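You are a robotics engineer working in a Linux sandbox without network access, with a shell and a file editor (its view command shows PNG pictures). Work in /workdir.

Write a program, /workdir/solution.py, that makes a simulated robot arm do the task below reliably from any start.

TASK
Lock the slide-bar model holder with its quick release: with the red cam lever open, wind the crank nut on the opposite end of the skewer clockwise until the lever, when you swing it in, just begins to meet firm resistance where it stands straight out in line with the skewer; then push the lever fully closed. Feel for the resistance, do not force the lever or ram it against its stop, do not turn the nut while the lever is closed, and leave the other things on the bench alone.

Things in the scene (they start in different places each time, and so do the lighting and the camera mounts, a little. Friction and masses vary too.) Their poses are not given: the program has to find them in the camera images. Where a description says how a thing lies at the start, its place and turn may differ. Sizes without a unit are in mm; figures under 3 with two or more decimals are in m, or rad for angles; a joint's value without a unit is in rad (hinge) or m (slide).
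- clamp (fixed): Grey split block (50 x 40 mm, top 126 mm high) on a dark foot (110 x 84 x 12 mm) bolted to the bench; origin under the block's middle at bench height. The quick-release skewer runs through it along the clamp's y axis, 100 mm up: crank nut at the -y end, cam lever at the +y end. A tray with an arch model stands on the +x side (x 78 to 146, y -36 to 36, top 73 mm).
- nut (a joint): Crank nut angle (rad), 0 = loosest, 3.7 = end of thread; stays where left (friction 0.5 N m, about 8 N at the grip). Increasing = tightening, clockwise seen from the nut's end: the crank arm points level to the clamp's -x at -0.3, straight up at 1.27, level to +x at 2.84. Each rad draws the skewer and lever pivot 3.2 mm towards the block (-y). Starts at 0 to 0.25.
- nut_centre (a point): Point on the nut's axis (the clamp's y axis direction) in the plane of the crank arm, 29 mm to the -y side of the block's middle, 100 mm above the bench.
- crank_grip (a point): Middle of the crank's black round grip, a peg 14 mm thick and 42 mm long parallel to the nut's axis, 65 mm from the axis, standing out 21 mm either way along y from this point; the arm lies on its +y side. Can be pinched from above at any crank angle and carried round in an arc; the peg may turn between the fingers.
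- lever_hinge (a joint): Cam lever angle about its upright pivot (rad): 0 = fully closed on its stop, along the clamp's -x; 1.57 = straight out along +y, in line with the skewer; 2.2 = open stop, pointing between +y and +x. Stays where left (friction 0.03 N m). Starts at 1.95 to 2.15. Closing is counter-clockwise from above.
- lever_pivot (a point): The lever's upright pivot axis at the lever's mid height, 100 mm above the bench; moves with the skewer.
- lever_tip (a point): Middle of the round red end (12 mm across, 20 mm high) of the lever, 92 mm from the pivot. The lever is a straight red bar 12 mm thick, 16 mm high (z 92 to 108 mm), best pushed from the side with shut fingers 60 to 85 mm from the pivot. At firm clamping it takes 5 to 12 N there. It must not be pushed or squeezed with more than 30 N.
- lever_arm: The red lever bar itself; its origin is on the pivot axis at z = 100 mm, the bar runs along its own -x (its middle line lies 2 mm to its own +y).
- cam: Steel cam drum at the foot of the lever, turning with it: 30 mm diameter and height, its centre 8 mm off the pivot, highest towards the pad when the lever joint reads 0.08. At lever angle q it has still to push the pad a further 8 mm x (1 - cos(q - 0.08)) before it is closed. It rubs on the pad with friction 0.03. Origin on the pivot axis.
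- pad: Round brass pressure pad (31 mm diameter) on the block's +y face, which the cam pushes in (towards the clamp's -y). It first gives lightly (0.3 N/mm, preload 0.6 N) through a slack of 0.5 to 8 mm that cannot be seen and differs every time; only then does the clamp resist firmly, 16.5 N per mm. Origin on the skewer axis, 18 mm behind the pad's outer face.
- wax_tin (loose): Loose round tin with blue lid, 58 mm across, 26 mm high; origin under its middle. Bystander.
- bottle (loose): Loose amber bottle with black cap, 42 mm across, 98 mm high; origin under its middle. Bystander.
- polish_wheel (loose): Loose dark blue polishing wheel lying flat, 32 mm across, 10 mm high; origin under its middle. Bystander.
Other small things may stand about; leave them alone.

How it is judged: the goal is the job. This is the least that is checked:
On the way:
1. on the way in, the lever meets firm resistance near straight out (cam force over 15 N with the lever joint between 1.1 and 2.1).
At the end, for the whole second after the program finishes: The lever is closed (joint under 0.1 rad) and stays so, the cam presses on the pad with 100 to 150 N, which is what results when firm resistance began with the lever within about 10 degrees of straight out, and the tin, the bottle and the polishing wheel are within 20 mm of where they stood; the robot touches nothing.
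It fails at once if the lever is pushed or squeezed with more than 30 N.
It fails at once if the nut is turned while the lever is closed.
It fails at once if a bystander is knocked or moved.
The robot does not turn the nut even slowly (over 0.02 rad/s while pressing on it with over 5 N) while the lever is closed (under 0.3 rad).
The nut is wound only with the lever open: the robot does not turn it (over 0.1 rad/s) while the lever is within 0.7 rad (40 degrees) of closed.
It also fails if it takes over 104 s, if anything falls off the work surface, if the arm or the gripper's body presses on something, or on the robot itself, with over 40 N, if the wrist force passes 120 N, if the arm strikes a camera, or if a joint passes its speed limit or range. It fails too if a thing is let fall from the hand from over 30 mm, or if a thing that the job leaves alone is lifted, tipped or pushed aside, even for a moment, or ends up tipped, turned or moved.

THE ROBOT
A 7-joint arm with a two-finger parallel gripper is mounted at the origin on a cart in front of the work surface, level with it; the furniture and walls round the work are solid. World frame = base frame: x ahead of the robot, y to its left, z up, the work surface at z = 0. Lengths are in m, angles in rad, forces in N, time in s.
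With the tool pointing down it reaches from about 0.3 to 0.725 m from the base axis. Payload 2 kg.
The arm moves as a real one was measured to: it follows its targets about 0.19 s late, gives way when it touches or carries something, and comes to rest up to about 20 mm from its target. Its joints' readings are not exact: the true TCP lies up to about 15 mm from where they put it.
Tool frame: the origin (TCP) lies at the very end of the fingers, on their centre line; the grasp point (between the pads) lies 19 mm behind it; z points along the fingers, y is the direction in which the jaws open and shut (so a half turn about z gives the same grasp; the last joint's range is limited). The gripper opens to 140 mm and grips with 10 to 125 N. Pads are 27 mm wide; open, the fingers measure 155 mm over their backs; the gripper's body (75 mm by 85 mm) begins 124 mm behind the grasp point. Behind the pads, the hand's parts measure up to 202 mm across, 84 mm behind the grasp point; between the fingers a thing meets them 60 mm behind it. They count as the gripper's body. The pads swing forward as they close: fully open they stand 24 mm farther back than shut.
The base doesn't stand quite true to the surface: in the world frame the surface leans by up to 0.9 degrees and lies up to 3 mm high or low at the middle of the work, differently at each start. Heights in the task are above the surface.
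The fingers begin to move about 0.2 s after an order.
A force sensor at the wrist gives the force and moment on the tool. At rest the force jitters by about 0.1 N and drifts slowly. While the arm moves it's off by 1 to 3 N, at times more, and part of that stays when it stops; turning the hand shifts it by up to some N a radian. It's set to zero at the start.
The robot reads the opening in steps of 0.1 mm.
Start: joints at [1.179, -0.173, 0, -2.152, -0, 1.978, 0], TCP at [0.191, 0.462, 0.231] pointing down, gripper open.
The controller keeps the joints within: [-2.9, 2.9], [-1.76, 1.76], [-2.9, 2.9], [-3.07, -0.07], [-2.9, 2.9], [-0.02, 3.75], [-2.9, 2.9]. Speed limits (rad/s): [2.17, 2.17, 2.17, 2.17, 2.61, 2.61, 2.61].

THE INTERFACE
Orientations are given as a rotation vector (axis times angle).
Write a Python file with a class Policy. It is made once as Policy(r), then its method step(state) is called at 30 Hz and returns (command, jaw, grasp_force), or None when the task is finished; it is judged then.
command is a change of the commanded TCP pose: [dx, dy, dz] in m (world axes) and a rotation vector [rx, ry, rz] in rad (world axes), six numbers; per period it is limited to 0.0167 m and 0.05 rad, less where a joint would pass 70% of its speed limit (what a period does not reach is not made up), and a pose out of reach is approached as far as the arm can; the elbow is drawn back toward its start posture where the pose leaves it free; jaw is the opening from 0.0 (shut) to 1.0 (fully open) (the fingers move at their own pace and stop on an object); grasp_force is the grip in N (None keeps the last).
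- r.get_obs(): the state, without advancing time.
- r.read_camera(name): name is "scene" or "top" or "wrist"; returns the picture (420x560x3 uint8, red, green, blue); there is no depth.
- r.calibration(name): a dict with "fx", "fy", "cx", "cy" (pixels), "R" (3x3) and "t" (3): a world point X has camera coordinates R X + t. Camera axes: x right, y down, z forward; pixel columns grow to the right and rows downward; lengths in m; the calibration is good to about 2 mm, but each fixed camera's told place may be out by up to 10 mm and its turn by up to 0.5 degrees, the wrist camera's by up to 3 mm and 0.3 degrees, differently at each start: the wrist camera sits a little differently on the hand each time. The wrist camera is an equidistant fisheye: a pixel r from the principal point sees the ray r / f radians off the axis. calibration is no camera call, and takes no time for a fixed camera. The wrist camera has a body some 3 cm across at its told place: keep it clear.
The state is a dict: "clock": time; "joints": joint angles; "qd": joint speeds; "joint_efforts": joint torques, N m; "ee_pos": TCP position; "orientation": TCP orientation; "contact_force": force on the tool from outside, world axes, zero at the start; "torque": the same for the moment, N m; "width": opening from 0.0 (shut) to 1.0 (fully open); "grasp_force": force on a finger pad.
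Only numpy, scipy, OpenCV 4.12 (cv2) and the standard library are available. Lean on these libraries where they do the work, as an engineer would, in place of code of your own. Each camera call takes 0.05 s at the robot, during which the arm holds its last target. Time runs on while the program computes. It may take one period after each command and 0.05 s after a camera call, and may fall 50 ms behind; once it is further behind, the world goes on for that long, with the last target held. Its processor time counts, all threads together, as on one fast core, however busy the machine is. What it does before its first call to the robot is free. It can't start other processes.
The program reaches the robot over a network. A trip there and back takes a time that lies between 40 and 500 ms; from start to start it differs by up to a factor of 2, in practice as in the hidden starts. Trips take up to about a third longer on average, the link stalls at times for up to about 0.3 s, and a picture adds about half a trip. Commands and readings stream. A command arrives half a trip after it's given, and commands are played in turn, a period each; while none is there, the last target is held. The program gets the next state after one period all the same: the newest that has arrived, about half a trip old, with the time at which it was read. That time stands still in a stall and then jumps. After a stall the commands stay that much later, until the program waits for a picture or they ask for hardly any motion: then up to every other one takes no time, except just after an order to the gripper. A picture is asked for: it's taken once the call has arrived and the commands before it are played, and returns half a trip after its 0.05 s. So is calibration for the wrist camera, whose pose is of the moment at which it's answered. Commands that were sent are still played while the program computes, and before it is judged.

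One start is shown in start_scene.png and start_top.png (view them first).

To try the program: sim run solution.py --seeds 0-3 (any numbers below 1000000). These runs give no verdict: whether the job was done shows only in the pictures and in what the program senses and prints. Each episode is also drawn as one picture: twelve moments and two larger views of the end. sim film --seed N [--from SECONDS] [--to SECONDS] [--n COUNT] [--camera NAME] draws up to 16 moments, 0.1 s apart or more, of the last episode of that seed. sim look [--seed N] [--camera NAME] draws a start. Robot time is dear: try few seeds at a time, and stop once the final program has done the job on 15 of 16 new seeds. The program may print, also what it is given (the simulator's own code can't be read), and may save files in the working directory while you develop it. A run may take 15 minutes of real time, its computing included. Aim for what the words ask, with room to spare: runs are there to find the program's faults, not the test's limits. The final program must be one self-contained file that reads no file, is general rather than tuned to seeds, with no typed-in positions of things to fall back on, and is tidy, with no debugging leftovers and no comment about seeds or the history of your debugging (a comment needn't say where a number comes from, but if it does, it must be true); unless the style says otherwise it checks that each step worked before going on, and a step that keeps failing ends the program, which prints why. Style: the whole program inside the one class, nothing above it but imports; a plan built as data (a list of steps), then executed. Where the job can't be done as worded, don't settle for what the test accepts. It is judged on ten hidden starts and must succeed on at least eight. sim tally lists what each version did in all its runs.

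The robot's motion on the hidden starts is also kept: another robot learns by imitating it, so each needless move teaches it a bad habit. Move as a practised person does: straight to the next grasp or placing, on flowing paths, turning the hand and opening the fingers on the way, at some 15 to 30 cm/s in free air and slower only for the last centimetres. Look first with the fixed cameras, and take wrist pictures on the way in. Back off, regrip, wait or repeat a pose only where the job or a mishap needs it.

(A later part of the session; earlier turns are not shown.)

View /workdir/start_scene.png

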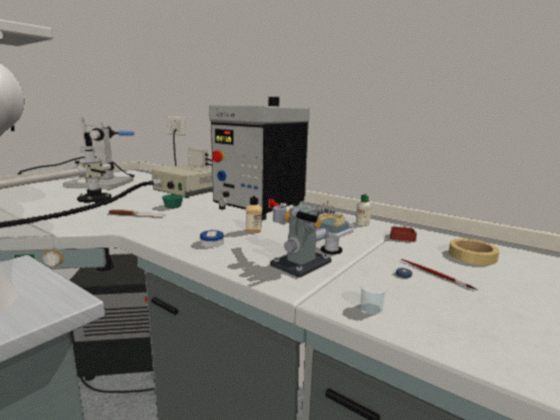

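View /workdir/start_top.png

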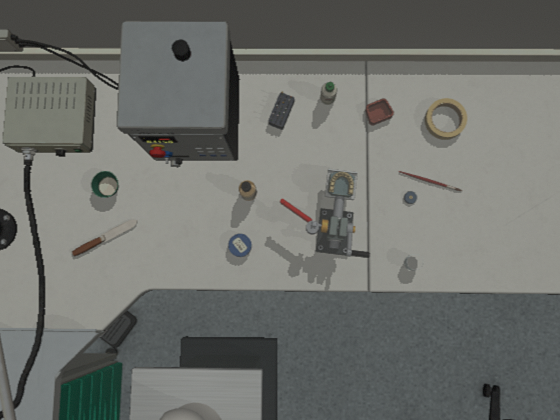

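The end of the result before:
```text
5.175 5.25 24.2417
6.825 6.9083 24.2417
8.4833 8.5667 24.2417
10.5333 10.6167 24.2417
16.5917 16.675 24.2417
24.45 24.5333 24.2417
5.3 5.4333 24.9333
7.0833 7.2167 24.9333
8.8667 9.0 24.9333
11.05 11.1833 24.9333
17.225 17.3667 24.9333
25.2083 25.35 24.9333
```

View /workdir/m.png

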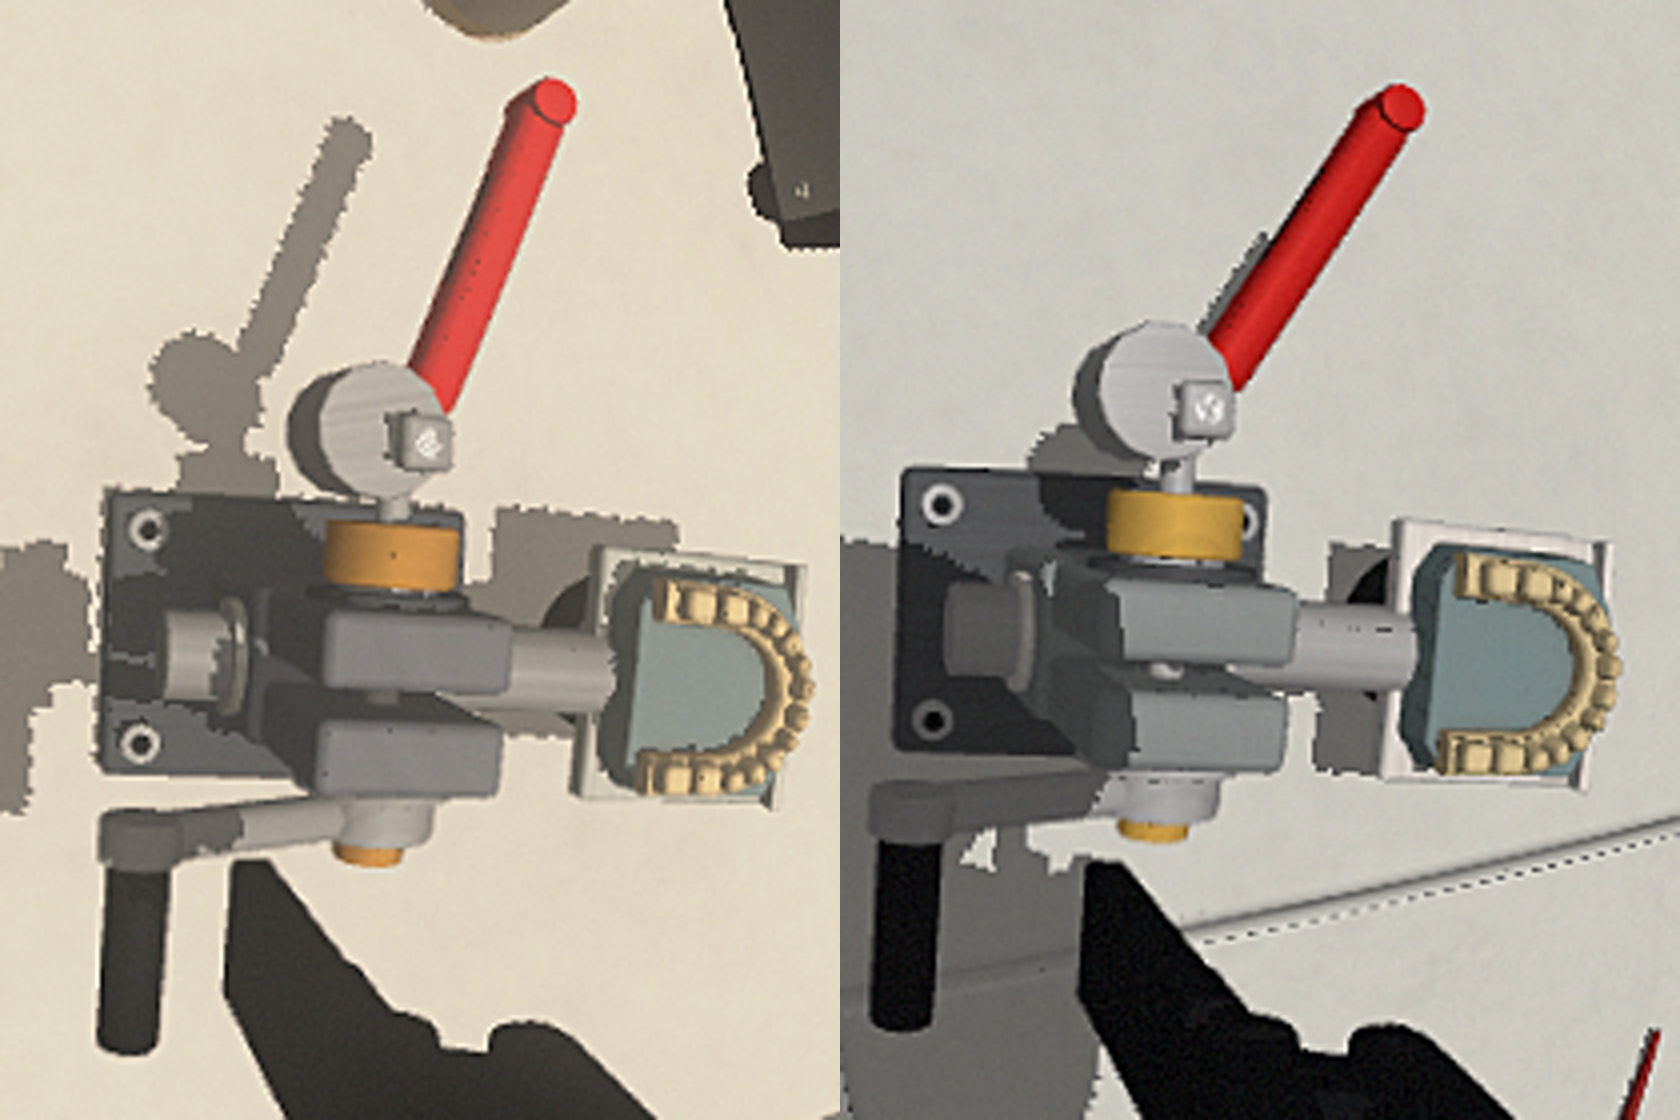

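```bash
cd /workdir; cat > dev/fit.py <<'E'
import pickle,glob,cv2,numpy as np
from scipy.optimize import least_squares
from scipy.spatial.transform import Rotation as Ro
np.set_printoptions(precision=4,suppress=True,linewidth=150)
A=np.linspace(0,2*np.pi,24,endpoint=False); D=np.c_[np.cos(A),np.sin(A)]
A2=np.linspace(0,2*np.pi,32,endpoint=False); c_,s_=np.cos(A2),np.sin(A2)
def ycyl(x,z,r,y0,y1): return np.vstack([np.c_[x+r*c_,0*c_+y,z+r*s_] for y in(y0,y1)])
def parts(n,q,k):
    piv,pad0,pad1,cap0,cap1,capr,peg,root,bz,off=k
    a=n+.3
    bar=np.vstack([np.c_[0*c_-x,off+6*c_,bz*s_] for x in (root,92)]+[np.c_[-92+6*c_,off+6*s_,0*c_+z] for z in(-10,10)])
    bar=Ro.from_euler('z',-q).apply(bar)+[0,piv-3.2*n,0]
    return dict(lever=bar,pad=ycyl(0,0,15.5,pad0,pad1),cap=ycyl(0,0,capr,cap0,cap1),peg=ycyl(-65*np.cos(a),65*np.sin(a),7,peg-21,peg+21))
def proj(c,X):
    Y=X@c['R'].T+c['t']; r=np.hypot(Y[:,0],Y[:,1]); th=np.arctan2(r,Y[:,2])
    return np.c_[c['cx']+c['fx']*th*Y[:,0]/r,c['cy']+c['fy']*th*Y[:,1]/r]
def world(p,X): return Ro.from_euler('z',p[3]).apply(X*1e-3)+p[:3]
def masks(im):
    f=im.astype(np.float32)+1; R,G,B=f[...,0],f[...,1],f[...,2]
    br=(R>1.9*B)&(G>1.25*B)&(R<2.2*G)&(R>35)
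    return dict(lever=(R>1.8*G)&(G<1.4*B)&(R>35),pad=br,cap=br,peg=f.max(2)<62)
def obs(im,c,p,k,names):
    M=masks(im);out={}
    for nme in names:
        uv=proj(c,world(p,parts(p[4],p[5],k)[nme])); m=cv2.morphologyEx(M[nme].astype(np.uint8),cv2.MORPH_OPEN,np.ones((2,2)))
        m=M[nme].astype(np.uint8)&cv2.dilate(m,np.ones((3,3)))
        n,lab,st,ce=cv2.connectedComponentsWithStats(m,connectivity=4); ar=cv2.contourArea(cv2.convexHull(uv.astype(np.float32)))
        sc=[np.linalg.norm(ce[i]-uv.mean(0))+30*abs(np.log(st[i,4]/ar)) for i in range(n)]
        i=np.argmin(sc); v,u=np.nonzero(lab==i); out[nme]=((np.c_[u,v]@D.T).max(0)+.3,np.c_[u,v])
    return out
k0=np.array([60,24,38,-38,-43,7.5,-56,12,8,2.])
if __name__=='__main__':
    init=[[.4751,-.1774,.1,-.199,.1,2.],[.441,-.3103,.1,-.192,.1,2.1]]
    V=[]
    for s,f in enumerate(sorted(glob.glob('data/surv*'))):
        log,pics=pickle.load(open(f,'rb'))
        for j,names in((0,'lever pad cap peg'),(1,'lever pad cap peg'),(2,'lever pad cap'),(4,'lever'),(5,'peg')):
            V.append((s,j,pics[j][0],pics[j][1],obs(pics[j][0],pics[j][1],np.array(init[s]),k0,names.split())))
    def res(x,V):
        k=x[12:]; out=[]
        for s,j,im,c,o in V:
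            p=x[6*s:6*s+6]; P=parts(p[4],p[5],k)
            for n in o: out.append((proj(c,world(p,P[n]))@D.T).max(0)-o[n][0])
        return np.concatenate(out)
    x=np.r_[init[0],init[1],k0]
    for use in ((0,1,2,4,5),(0,1,2)):
        r=least_squares(res,x,args=([v for v in V if v[1] in use],),loss='soft_l1',f_scale=.5,x_scale='jac'); x=r.x
        print(x[:6],x[6:12],x[12:],np.median(abs(r.fun)),sep='\n')
    for v in V:
        if v[1]<3:
            s=v[0]
            def f(p):
                y=x.copy(); y[6*s:6*s+6]=p; return res(y,[v])
            r=least_squares(f,x[6*s:6*s+6],loss='soft_l1',f_scale=.5,x_scale='jac'); print(v[:2],r.x,np.median(abs(r.fun)))
    ims=[]
    for s,j,im,c,o in V:
        if j>2: continue
        im=cv2.resize(im[...,::-1],None,fx=3,fy=3,interpolation=cv2.INTER_NEAREST); p=x[6*s:6*s+6]
        for n,P in parts(p[4],p[5],x[12:]).items():
            cv2.polylines(im,[cv2.convexHull((proj(c,world(p,P))*3+1).astype(np.int32))],True,(0,255,0))
            if n in o: im[o[n][1][:,1]*3+1,o[n][1][:,0]*3+1]=(255,0,0)
        ims.append(im[50:900,780:1380])
    cv2.imwrite('m.png',np.vstack([np.hstack(ims[:3]),np.hstack(ims[3:])]))
E
python3 dev/fit.py
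```

View /workdir/m.png

```text
[ 0.4981 -0.1183  0.1031 -0.2141  0.1717  1.9423]
[ 0.4505 -0.2408  0.1048 -0.2118  0.1565  2.1122]
[ -30.7286  -60.7662  -48.8674 -125.5358 -126.3712    7.5656 -141.3894   15.3422   -7.8353    3.4642]
0.9512867893623991
[ 0.4985 -0.1196  0.0973 -0.2043  0.0479  1.9474]
[ 0.4509 -0.2418  0.0993 -0.2053  0.079   2.121 ]
[ -28.6406  -60.7154  -48.4528 -126.0128 -127.3327    7.6287 -144.1012   14.1614   -0.1576    4.063 ]
0.7681928962396398
(0, 0) [ 0.4994 -0.1207  0.0939 -0.2081  0.0499  1.9428] 0.4028476946816113
(0, 1) [ 0.4996 -0.1189  0.0964 -0.2082  0.0662  1.9348] 0.49324842634351285
(0, 2) [ 0.4974 -0.1183  0.1027 -0.1979  0.5603  1.9496] 0.5869109527381653
(1, 0) [ 0.4505 -0.2424  0.0966 -0.2021  0.0716  2.1276] 0.3196567037611544
(1, 1) [ 0.4513 -0.241   0.0986 -0.2033  0.0841  2.1185] 0.3645591097824763
(1, 2) [ 0.4504 -0.2413  0.1052 -0.2033  0.6506  2.1145] 0.42838377599903765
```

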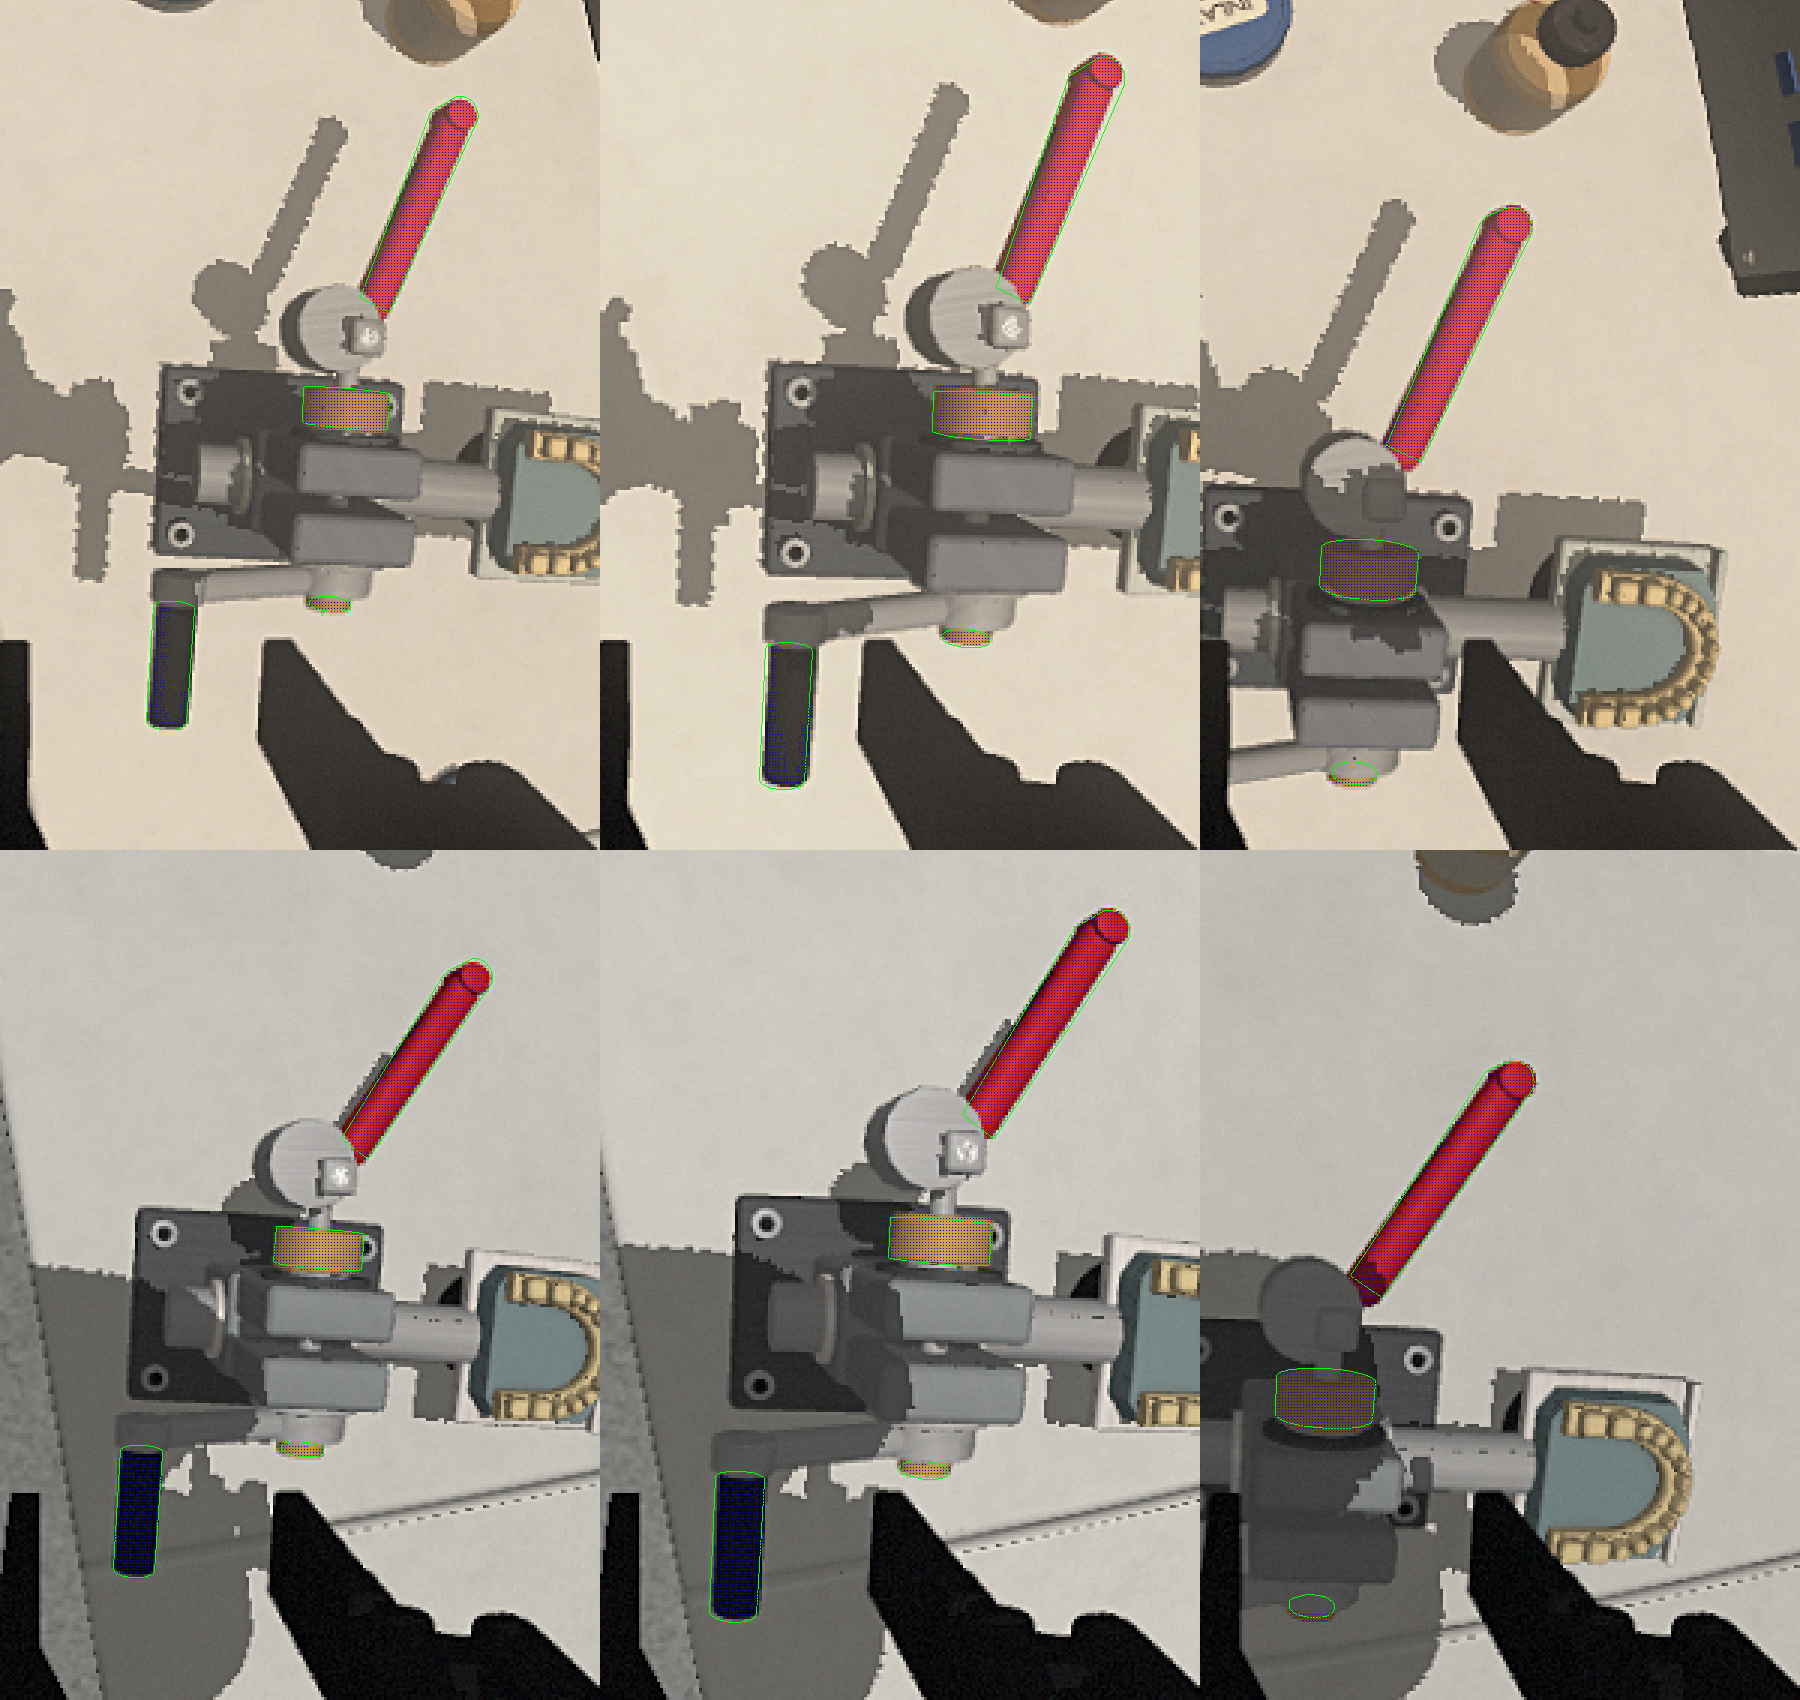

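```bash
cd /workdir; cat > dev/fit2.py <<'E'
import sys; sys.path.insert(0,'dev')
from fit import *
from scipy.ndimage import map_coordinates
def parts(n,q,k):
    piv,pad0,cap1,capr,peg,off,pegl=k
    a=n+.3
    bar=np.vstack([np.c_[0*c_-x,off+6*c_,8*s_] for x in (25,92)])
    knob=np.vstack([np.c_[-92+6*c_,off+6*s_,0*c_+z] for z in(-10,10)])
    T=lambda X:Ro.from_euler('z',-q).apply(X)+[0,piv-3.2*n,0]
    return dict(bar=T(bar),knob=T(knob),pad=ycyl(0,0,15.5,pad0,38),cap=ycyl(0,0,capr,cap1+3,cap1),peg=ycyl(-65*np.cos(a),65*np.sin(a),7,peg-pegl,peg+pegl))
def extra(n,q,k):
    t=q-.08; cy=k[0]-3.2*n
    box=lambda a,b,z:np.array([[i*a,j*b,z] for i in(-1,1) for j in(-1,1)],float)
    return [box(55,42,-88),box(25,20,26),np.c_[-8*np.sin(t)+15*c_,cy-8*np.cos(t)+15*s_,15+0*c_],np.c_[c_,cy+s_,19+0*c_]]
def chan(im):
    f=cv2.GaussianBlur(im.astype(np.float32),(0,0),.6); R,G,B=f[...,0],f[...,1],f[...,2]
    red=(R-G)/(R+G+10); br=(R-B)/(R+B+10)
    return dict(bar=red,knob=red,pad=br,cap=br,peg=-np.log(f.mean(2)+15))
def samples(c,p,k,names):
    """silhouette points: (part, vertex a, vertex b, share, normal)"""
    P=parts(p[4],p[5],k); U={n:proj(c,world(p,P[n])) for n in P}; out=[]
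    for n in names:
        uv=U[n]; h=cv2.convexHull(uv.astype(np.float32),returnPoints=False)[:,0]; h2=np.roll(h,-1)
        L=np.linalg.norm(uv[h2]-uv[h],axis=1); cum=np.r_[0,np.cumsum(L)]; s=np.arange(0,cum[-1],1.5); e=np.searchsorted(cum,s,'right')-1
        w=((s-cum[e])/L[e])[:,None]; a,b=h[e],h2[e]; t=(uv[b]-uv[a])/L[e][:,None]; N=np.c_[t[:,1],-t[:,0]]; X=uv[a]*(1-w)+uv[b]*w
        N*=np.sign(((X-uv.mean(0))*N).sum(1))[:,None]
        ax=U['knob'].mean(0)-U['bar'].mean(0); ax/=np.linalg.norm(ax); ay=U['pad'].mean(0)-U['cap'].mean(0); ay/=np.linalg.norm(ay)
        keep={'bar':(abs(N@ax)<.15)&((X-U['knob'].mean(0))@ax<-10),'knob':N@ax>.3,'cap':N@ay<-.5}.get(n,np.ones(len(X),bool))
        out.append((n,a[keep],b[keep],w[keep],N[keep],X[keep]))
    return out
def edges(im,c,p,k,names,rng):
    C=chan(im); out=[]
    for n,a,b,w,N,X in samples(c,p,k,names):
        s=np.arange(-rng,rng+.01,.25); Q=X[:,None]+s[None,:,None]*N[:,None]
        f=lambda Z:map_coordinates(C[n],[Z[...,1],Z[...,0]],order=1)
        g=f(Q-N[:,None]*.75)-f(Q+N[:,None]*.75); i=g.argmax(1); ok=g.max(1)>.08
        out.append((n,a[ok],b[ok],w[ok],N[ok],Q[np.arange(len(i)),i][ok]))
    return out
def resid(c,p,k,E,bias):
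    P=parts(p[4],p[5],k); o=[]
    for n,a,b,w,N,X in E:
        uv=proj(c,world(p,P[n])); o.append(((uv[a]*(1-w)+uv[b]*w-X)*N).sum(1)+bias[{'bar':0,'knob':0,'pad':1,'cap':1,'peg':2}[n]])
    return np.concatenate(o)
if __name__=='__main__':
    x=np.r_[.4805,-.204,.098,-.204,.08,1.945,.4330,-.3263,.099,-.205,.08,2.12,58,25.7,-41,7.5,-57,2,21,0,0,0]
    V=[]
    for s,f in enumerate(sorted(glob.glob('data/surv*'))):
        log,pics=pickle.load(open(f,'rb'))
        for j,names in((0,'bar knob pad cap peg'),(1,'bar knob pad cap peg'),(2,'bar knob pad'),(4,'bar knob')):
            V.append((s,j,pics[j][0],pics[j][1],names.split()))
    for rng in(6,4,2.5,2):
        E=[edges(im,c,x[6*s:6*s+6],x[12:19],nm,rng) for s,j,im,c,nm in V]
        r=least_squares(lambda x:np.concatenate([resid(v[3],x[6*v[0]:6*v[0]+6],x[12:19],e,x[19:]) for v,e in zip(V,E)]+[[(x[17]-2)*100,(x[18]-21)*100,x[15]-7.5]]),x,loss='soft_l1',f_scale=.5,x_scale='jac'); x=r.x
    print(x[:6],x[6:12],x[12:],np.median(abs(r.fun)),sep='\n')
    ims=[]
    for (s,j,im,c,nm),e in zip(V,E):
        if j>2: continue
        if j<2:
            r=least_squares(lambda p:resid(c,p,x[12:19],e,p[6:]),np.r_[x[6*s:6*s+6],x[19:]],loss='soft_l1',f_scale=.5,x_scale='jac'); print(s,j,r.x,np.median(abs(r.fun)))
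        im=cv2.resize(im[...,::-1],None,fx=3,fy=3,interpolation=cv2.INTER_CUBIC); p=x[6*s:6*s+6]
        for P in list(parts(p[4],p[5],x[12:19]).values())+extra(p[4],p[5],x[12:19]):
            cv2.polylines(im,[cv2.convexHull((proj(c,world(p,P))*3+1.5).astype(np.int32))],True,(0,255,0))
        for *_,X in e:
            for u in X: cv2.circle(im,(int(u[0]*3+1.5),int(u[1]*3+1.5)),1,(255,0,0),-1)
        ims.append(im[50:900,780:1380])
    cv2.imwrite('m.png',np.vstack([np.hstack(ims[:3]),np.hstack(ims[3:])]))
E
python3 dev/fit2.py
```

View /workdir/m.png

```text
[ 0.4796 -0.2022  0.1027 -0.2185  0.1301  1.953 ]
[ 0.4328 -0.325   0.106  -0.1923  0.0718  2.1582]
[ 55.4922  24.7454 -40.4327   7.027  -56.479    2.0006  20.9955   0.0131  -0.1843  -0.7014]
0.5394189683797231
0 0 [ 0.4798 -0.2038  0.0999 -0.2153  0.1151  1.9549 -0.0252 -0.0472 -0.4307] 0.22942904357842275
0 1 [ 0.48   -0.202   0.1015 -0.2115  0.1194  1.9571 -0.0293 -0.0709 -0.5162] 0.269153664314038
1 0 [ 0.4321 -0.3261  0.1017 -0.1996  0.0976  2.1473  0.0508  0.0783 -0.7093] 0.21878215538717055
1 1 [ 0.4328 -0.3248  0.1026 -0.198   0.1091  2.1462  0.0837  0.0744 -0.6505] 0.20519450089833974
```

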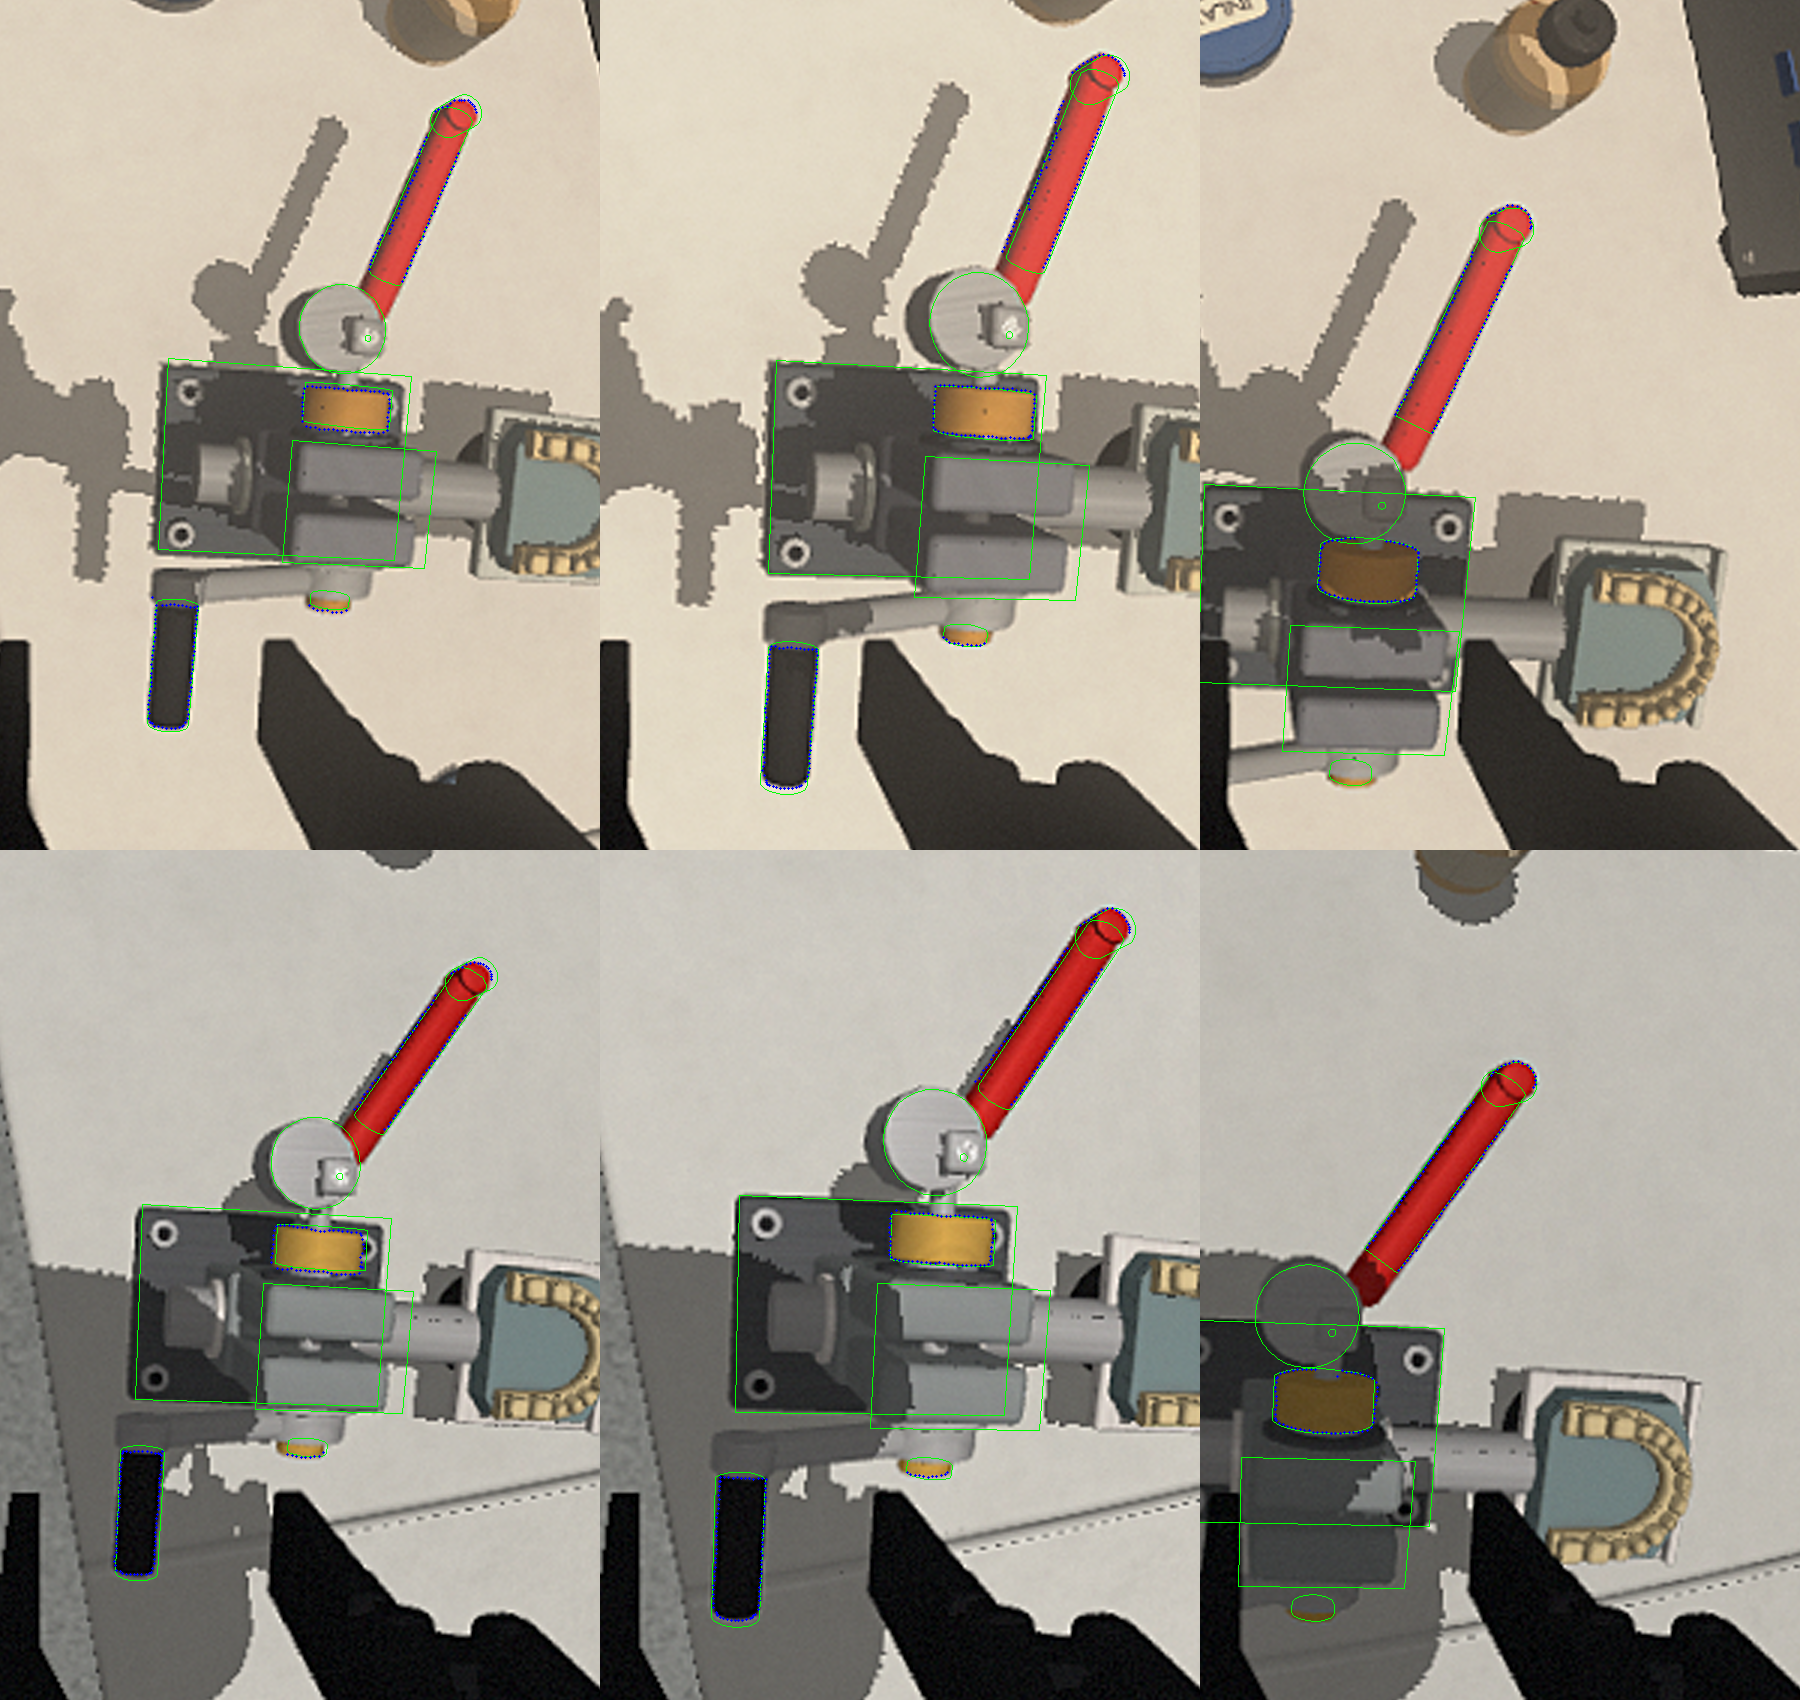

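```bash
cd /workdir; cat > dev/fit3.py <<'E'
import sys; sys.path.insert(0,'dev')
import fit2; from fit2 import *
op=fit2.parts
def parts(n,q,k):
    P=op(n,q,k); e=extra(n,q,k); P['foot']=e[0]; P['cam']=e[2]; return P
fit2.parts=parts
def edges2(im,c,p,k,rng):
    g0=cv2.GaussianBlur(im.astype(np.float32).mean(2),(0,0),.6); out=[]
    for n,a,b,w,N,X in samples(c,p,k,['foot','cam']):
        s=np.arange(-rng,rng+.01,.25); Q=X[:,None]+s[None,:,None]*N[:,None]
        f=lambda Z:map_coordinates(g0,[Z[...,1],Z[...,0]],order=1)
        g=f(Q-N[:,None]*.75)-f(Q+N[:,None]*.75); g=-g if n=='foot' else abs(g); i=g.argmax(1); ok=g.max(1)>(25 if n=='foot' else 14)
        if n=='foot': ok&=((N[:,0]<-.7)|((N[:,1]<-.7))|((N[:,1]>.7)&(X[:,0]<X[:,0].min()+35)))
        out.append((n,a[ok],b[ok],w[ok],N[ok],Q[np.arange(len(i)),i][ok]))
    return out
def resid(c,p,k,E,bias):
    P=parts(p[4],p[5],k); o=[]
    for n,a,b,w,N,X in E:
        uv=proj(c,world(p,P[n])); o.append(((uv[a]*(1-w)+uv[b]*w-X)*N).sum(1)+(bias[{'bar':0,'knob':0,'pad':1,'cap':1,'peg':2}[n]] if n not in('foot','cam') else 0))
    return np.concatenate(o)
V=[];X=[]
init=[[.4805,-.204,.098,-.21,.1,1.955],[.4325,-.3263,.099,-.2,.09,2.14]]
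for s,f in enumerate(sorted(glob.glob('data/surv*'))):
    log,pics=pickle.load(open(f,'rb'))
    for j,names in((0,'bar knob pad cap peg'),(1,'bar knob pad cap peg'),(2,'bar knob pad')):
        V.append((s,j,pics[j][0],pics[j][1],names.split())); X+=init[s][:4]
x=np.r_[X,.1,1.955,.09,2.14,57,25,-41,7.5,-57,2,21,0,0,0]
pp=lambda x,i:np.r_[x[4*i:4*i+4],x[24+2*(i//3):26+2*(i//3)]]
for rng in(5,3,2,1.5,1.5):
    E=[edges(v[2],v[3],pp(x,i),x[28:35],v[4],rng)+edges2(v[2],v[3],pp(x,i),x[28:35],rng) for i,v in enumerate(V)]
    r=least_squares(lambda x:np.concatenate([resid(v[3],pp(x,i),x[28:35],E[i],x[35:]) for i,v in enumerate(V)]+[[(x[33]-2)*100,(x[34]-21)*100,x[31]-7.5]]),x,loss='soft_l1',f_scale=.4,x_scale='jac'); x=r.x
print(x[:24].reshape(6,4),x[24:28],x[28:],np.median(abs(r.fun)),sep='\n')
ims=[]
for i,((s,j,im,c,nm),e) in enumerate(zip(V,E)):
    im=cv2.resize(im[...,::-1],None,fx=3,fy=3,interpolation=cv2.INTER_CUBIC); p=pp(x,i)
    for P in list(parts(p[4],p[5],x[28:35]).values())+extra(p[4],p[5],x[28:35]):
        cv2.polylines(im,[cv2.convexHull((proj(c,world(p,P))*3+1.5).astype(np.int32))],True,(0,255,0))
    for *_,X in e:
        for u in X: cv2.circle(im,(int(u[0]*3+1.5),int(u[1]*3+1.5)),1,(255,0,0),-1)
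    ims.append(im[50:900,780:1380])
cv2.imwrite('m.png',np.vstack([np.hstack(ims[:3]),np.hstack(ims[3:])]))
E
python3 dev/fit3.py
```

View /workdir/m.png

```text
[[ 0.4765 -0.2034  0.1067 -0.2305]
 [ 0.477  -0.2014  0.1075 -0.2282]
 [ 0.4792 -0.2018  0.105  -0.225 ]
 [ 0.4298 -0.3259  0.1061 -0.2174]
 [ 0.431  -0.3246  0.1061 -0.2141]
 [ 0.4328 -0.3251  0.106  -0.2108]]
[0.2038 1.9563 0.1818 2.1431]
[ 57.1815  25.3634 -38.6583   7.3129 -52.51     2.0004  20.9987  -0.2134   0.0747  -0.7033]
0.2972653827383679
```

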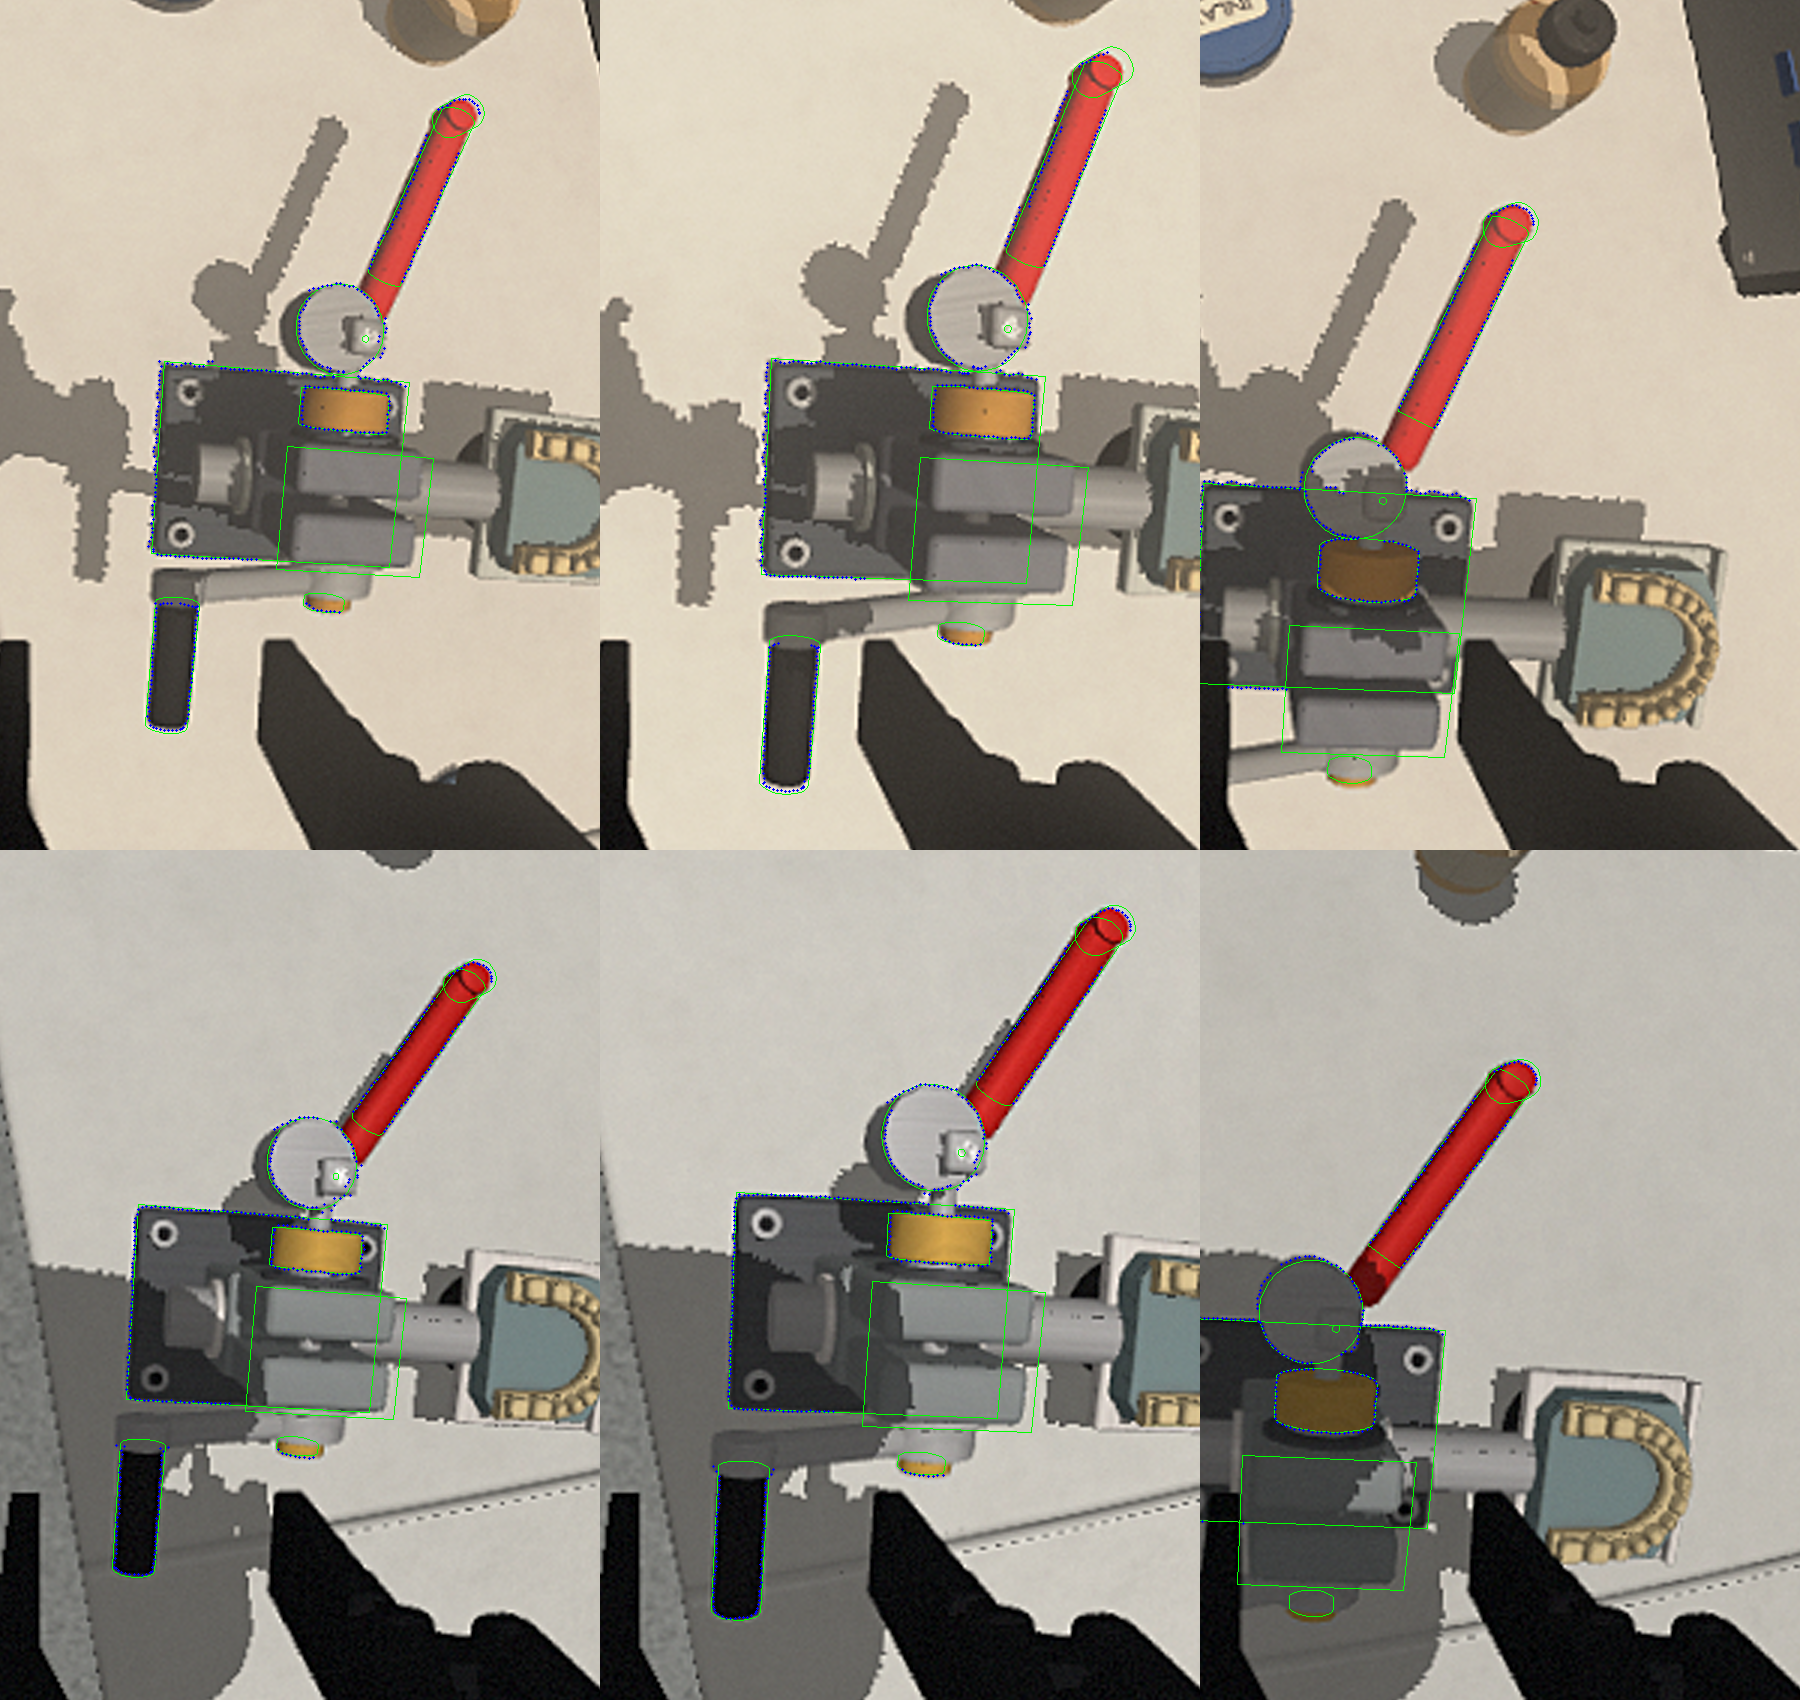

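```bash
cd /workdir; sed -i "s/\['foot','cam'\]):/['cam']):/" dev/fit3.py; python3 dev/fit3.py; sed -i 's/(x\[34\]-21)\*100/(x[34]-21)*.01/' dev/fit3.py; python3 dev/fit3.py
```

```text
[[ 0.4814 -0.2045  0.0938 -0.2178]
 [ 0.4816 -0.2026  0.0962 -0.2139]
 [ 0.4805 -0.2036  0.098  -0.2164]
 [ 0.4335 -0.3268  0.0956 -0.2053]
 [ 0.4343 -0.3254  0.0974 -0.2023]
 [ 0.4333 -0.3264  0.1011 -0.204 ]]
[0.0926 1.9624 0.0759 2.1517]
[ 57.5215  24.8815 -41.7211   7.4945 -59.1656   2.0022  20.9968   0.133    0.1769  -0.3275]
0.23886926827685168
[[ 0.4808 -0.2043  0.0952 -0.221 ]
 [ 0.4811 -0.2024  0.0975 -0.217 ]
 [ 0.4805 -0.2035  0.0983 -0.2181]
 [ 0.433  -0.3266  0.0968 -0.2089]
 [ 0.4337 -0.3252  0.0988 -0.2053]
 [ 0.4332 -0.3262  0.1016 -0.2064]]
[0.1105 1.9591 0.0976 2.1482]
[ 57.4298  24.8327 -41.4204   7.3481 -58.6268   2.0019  19.6379   0.0945   0.1274  -0.2291]
0.20752422188868558
```

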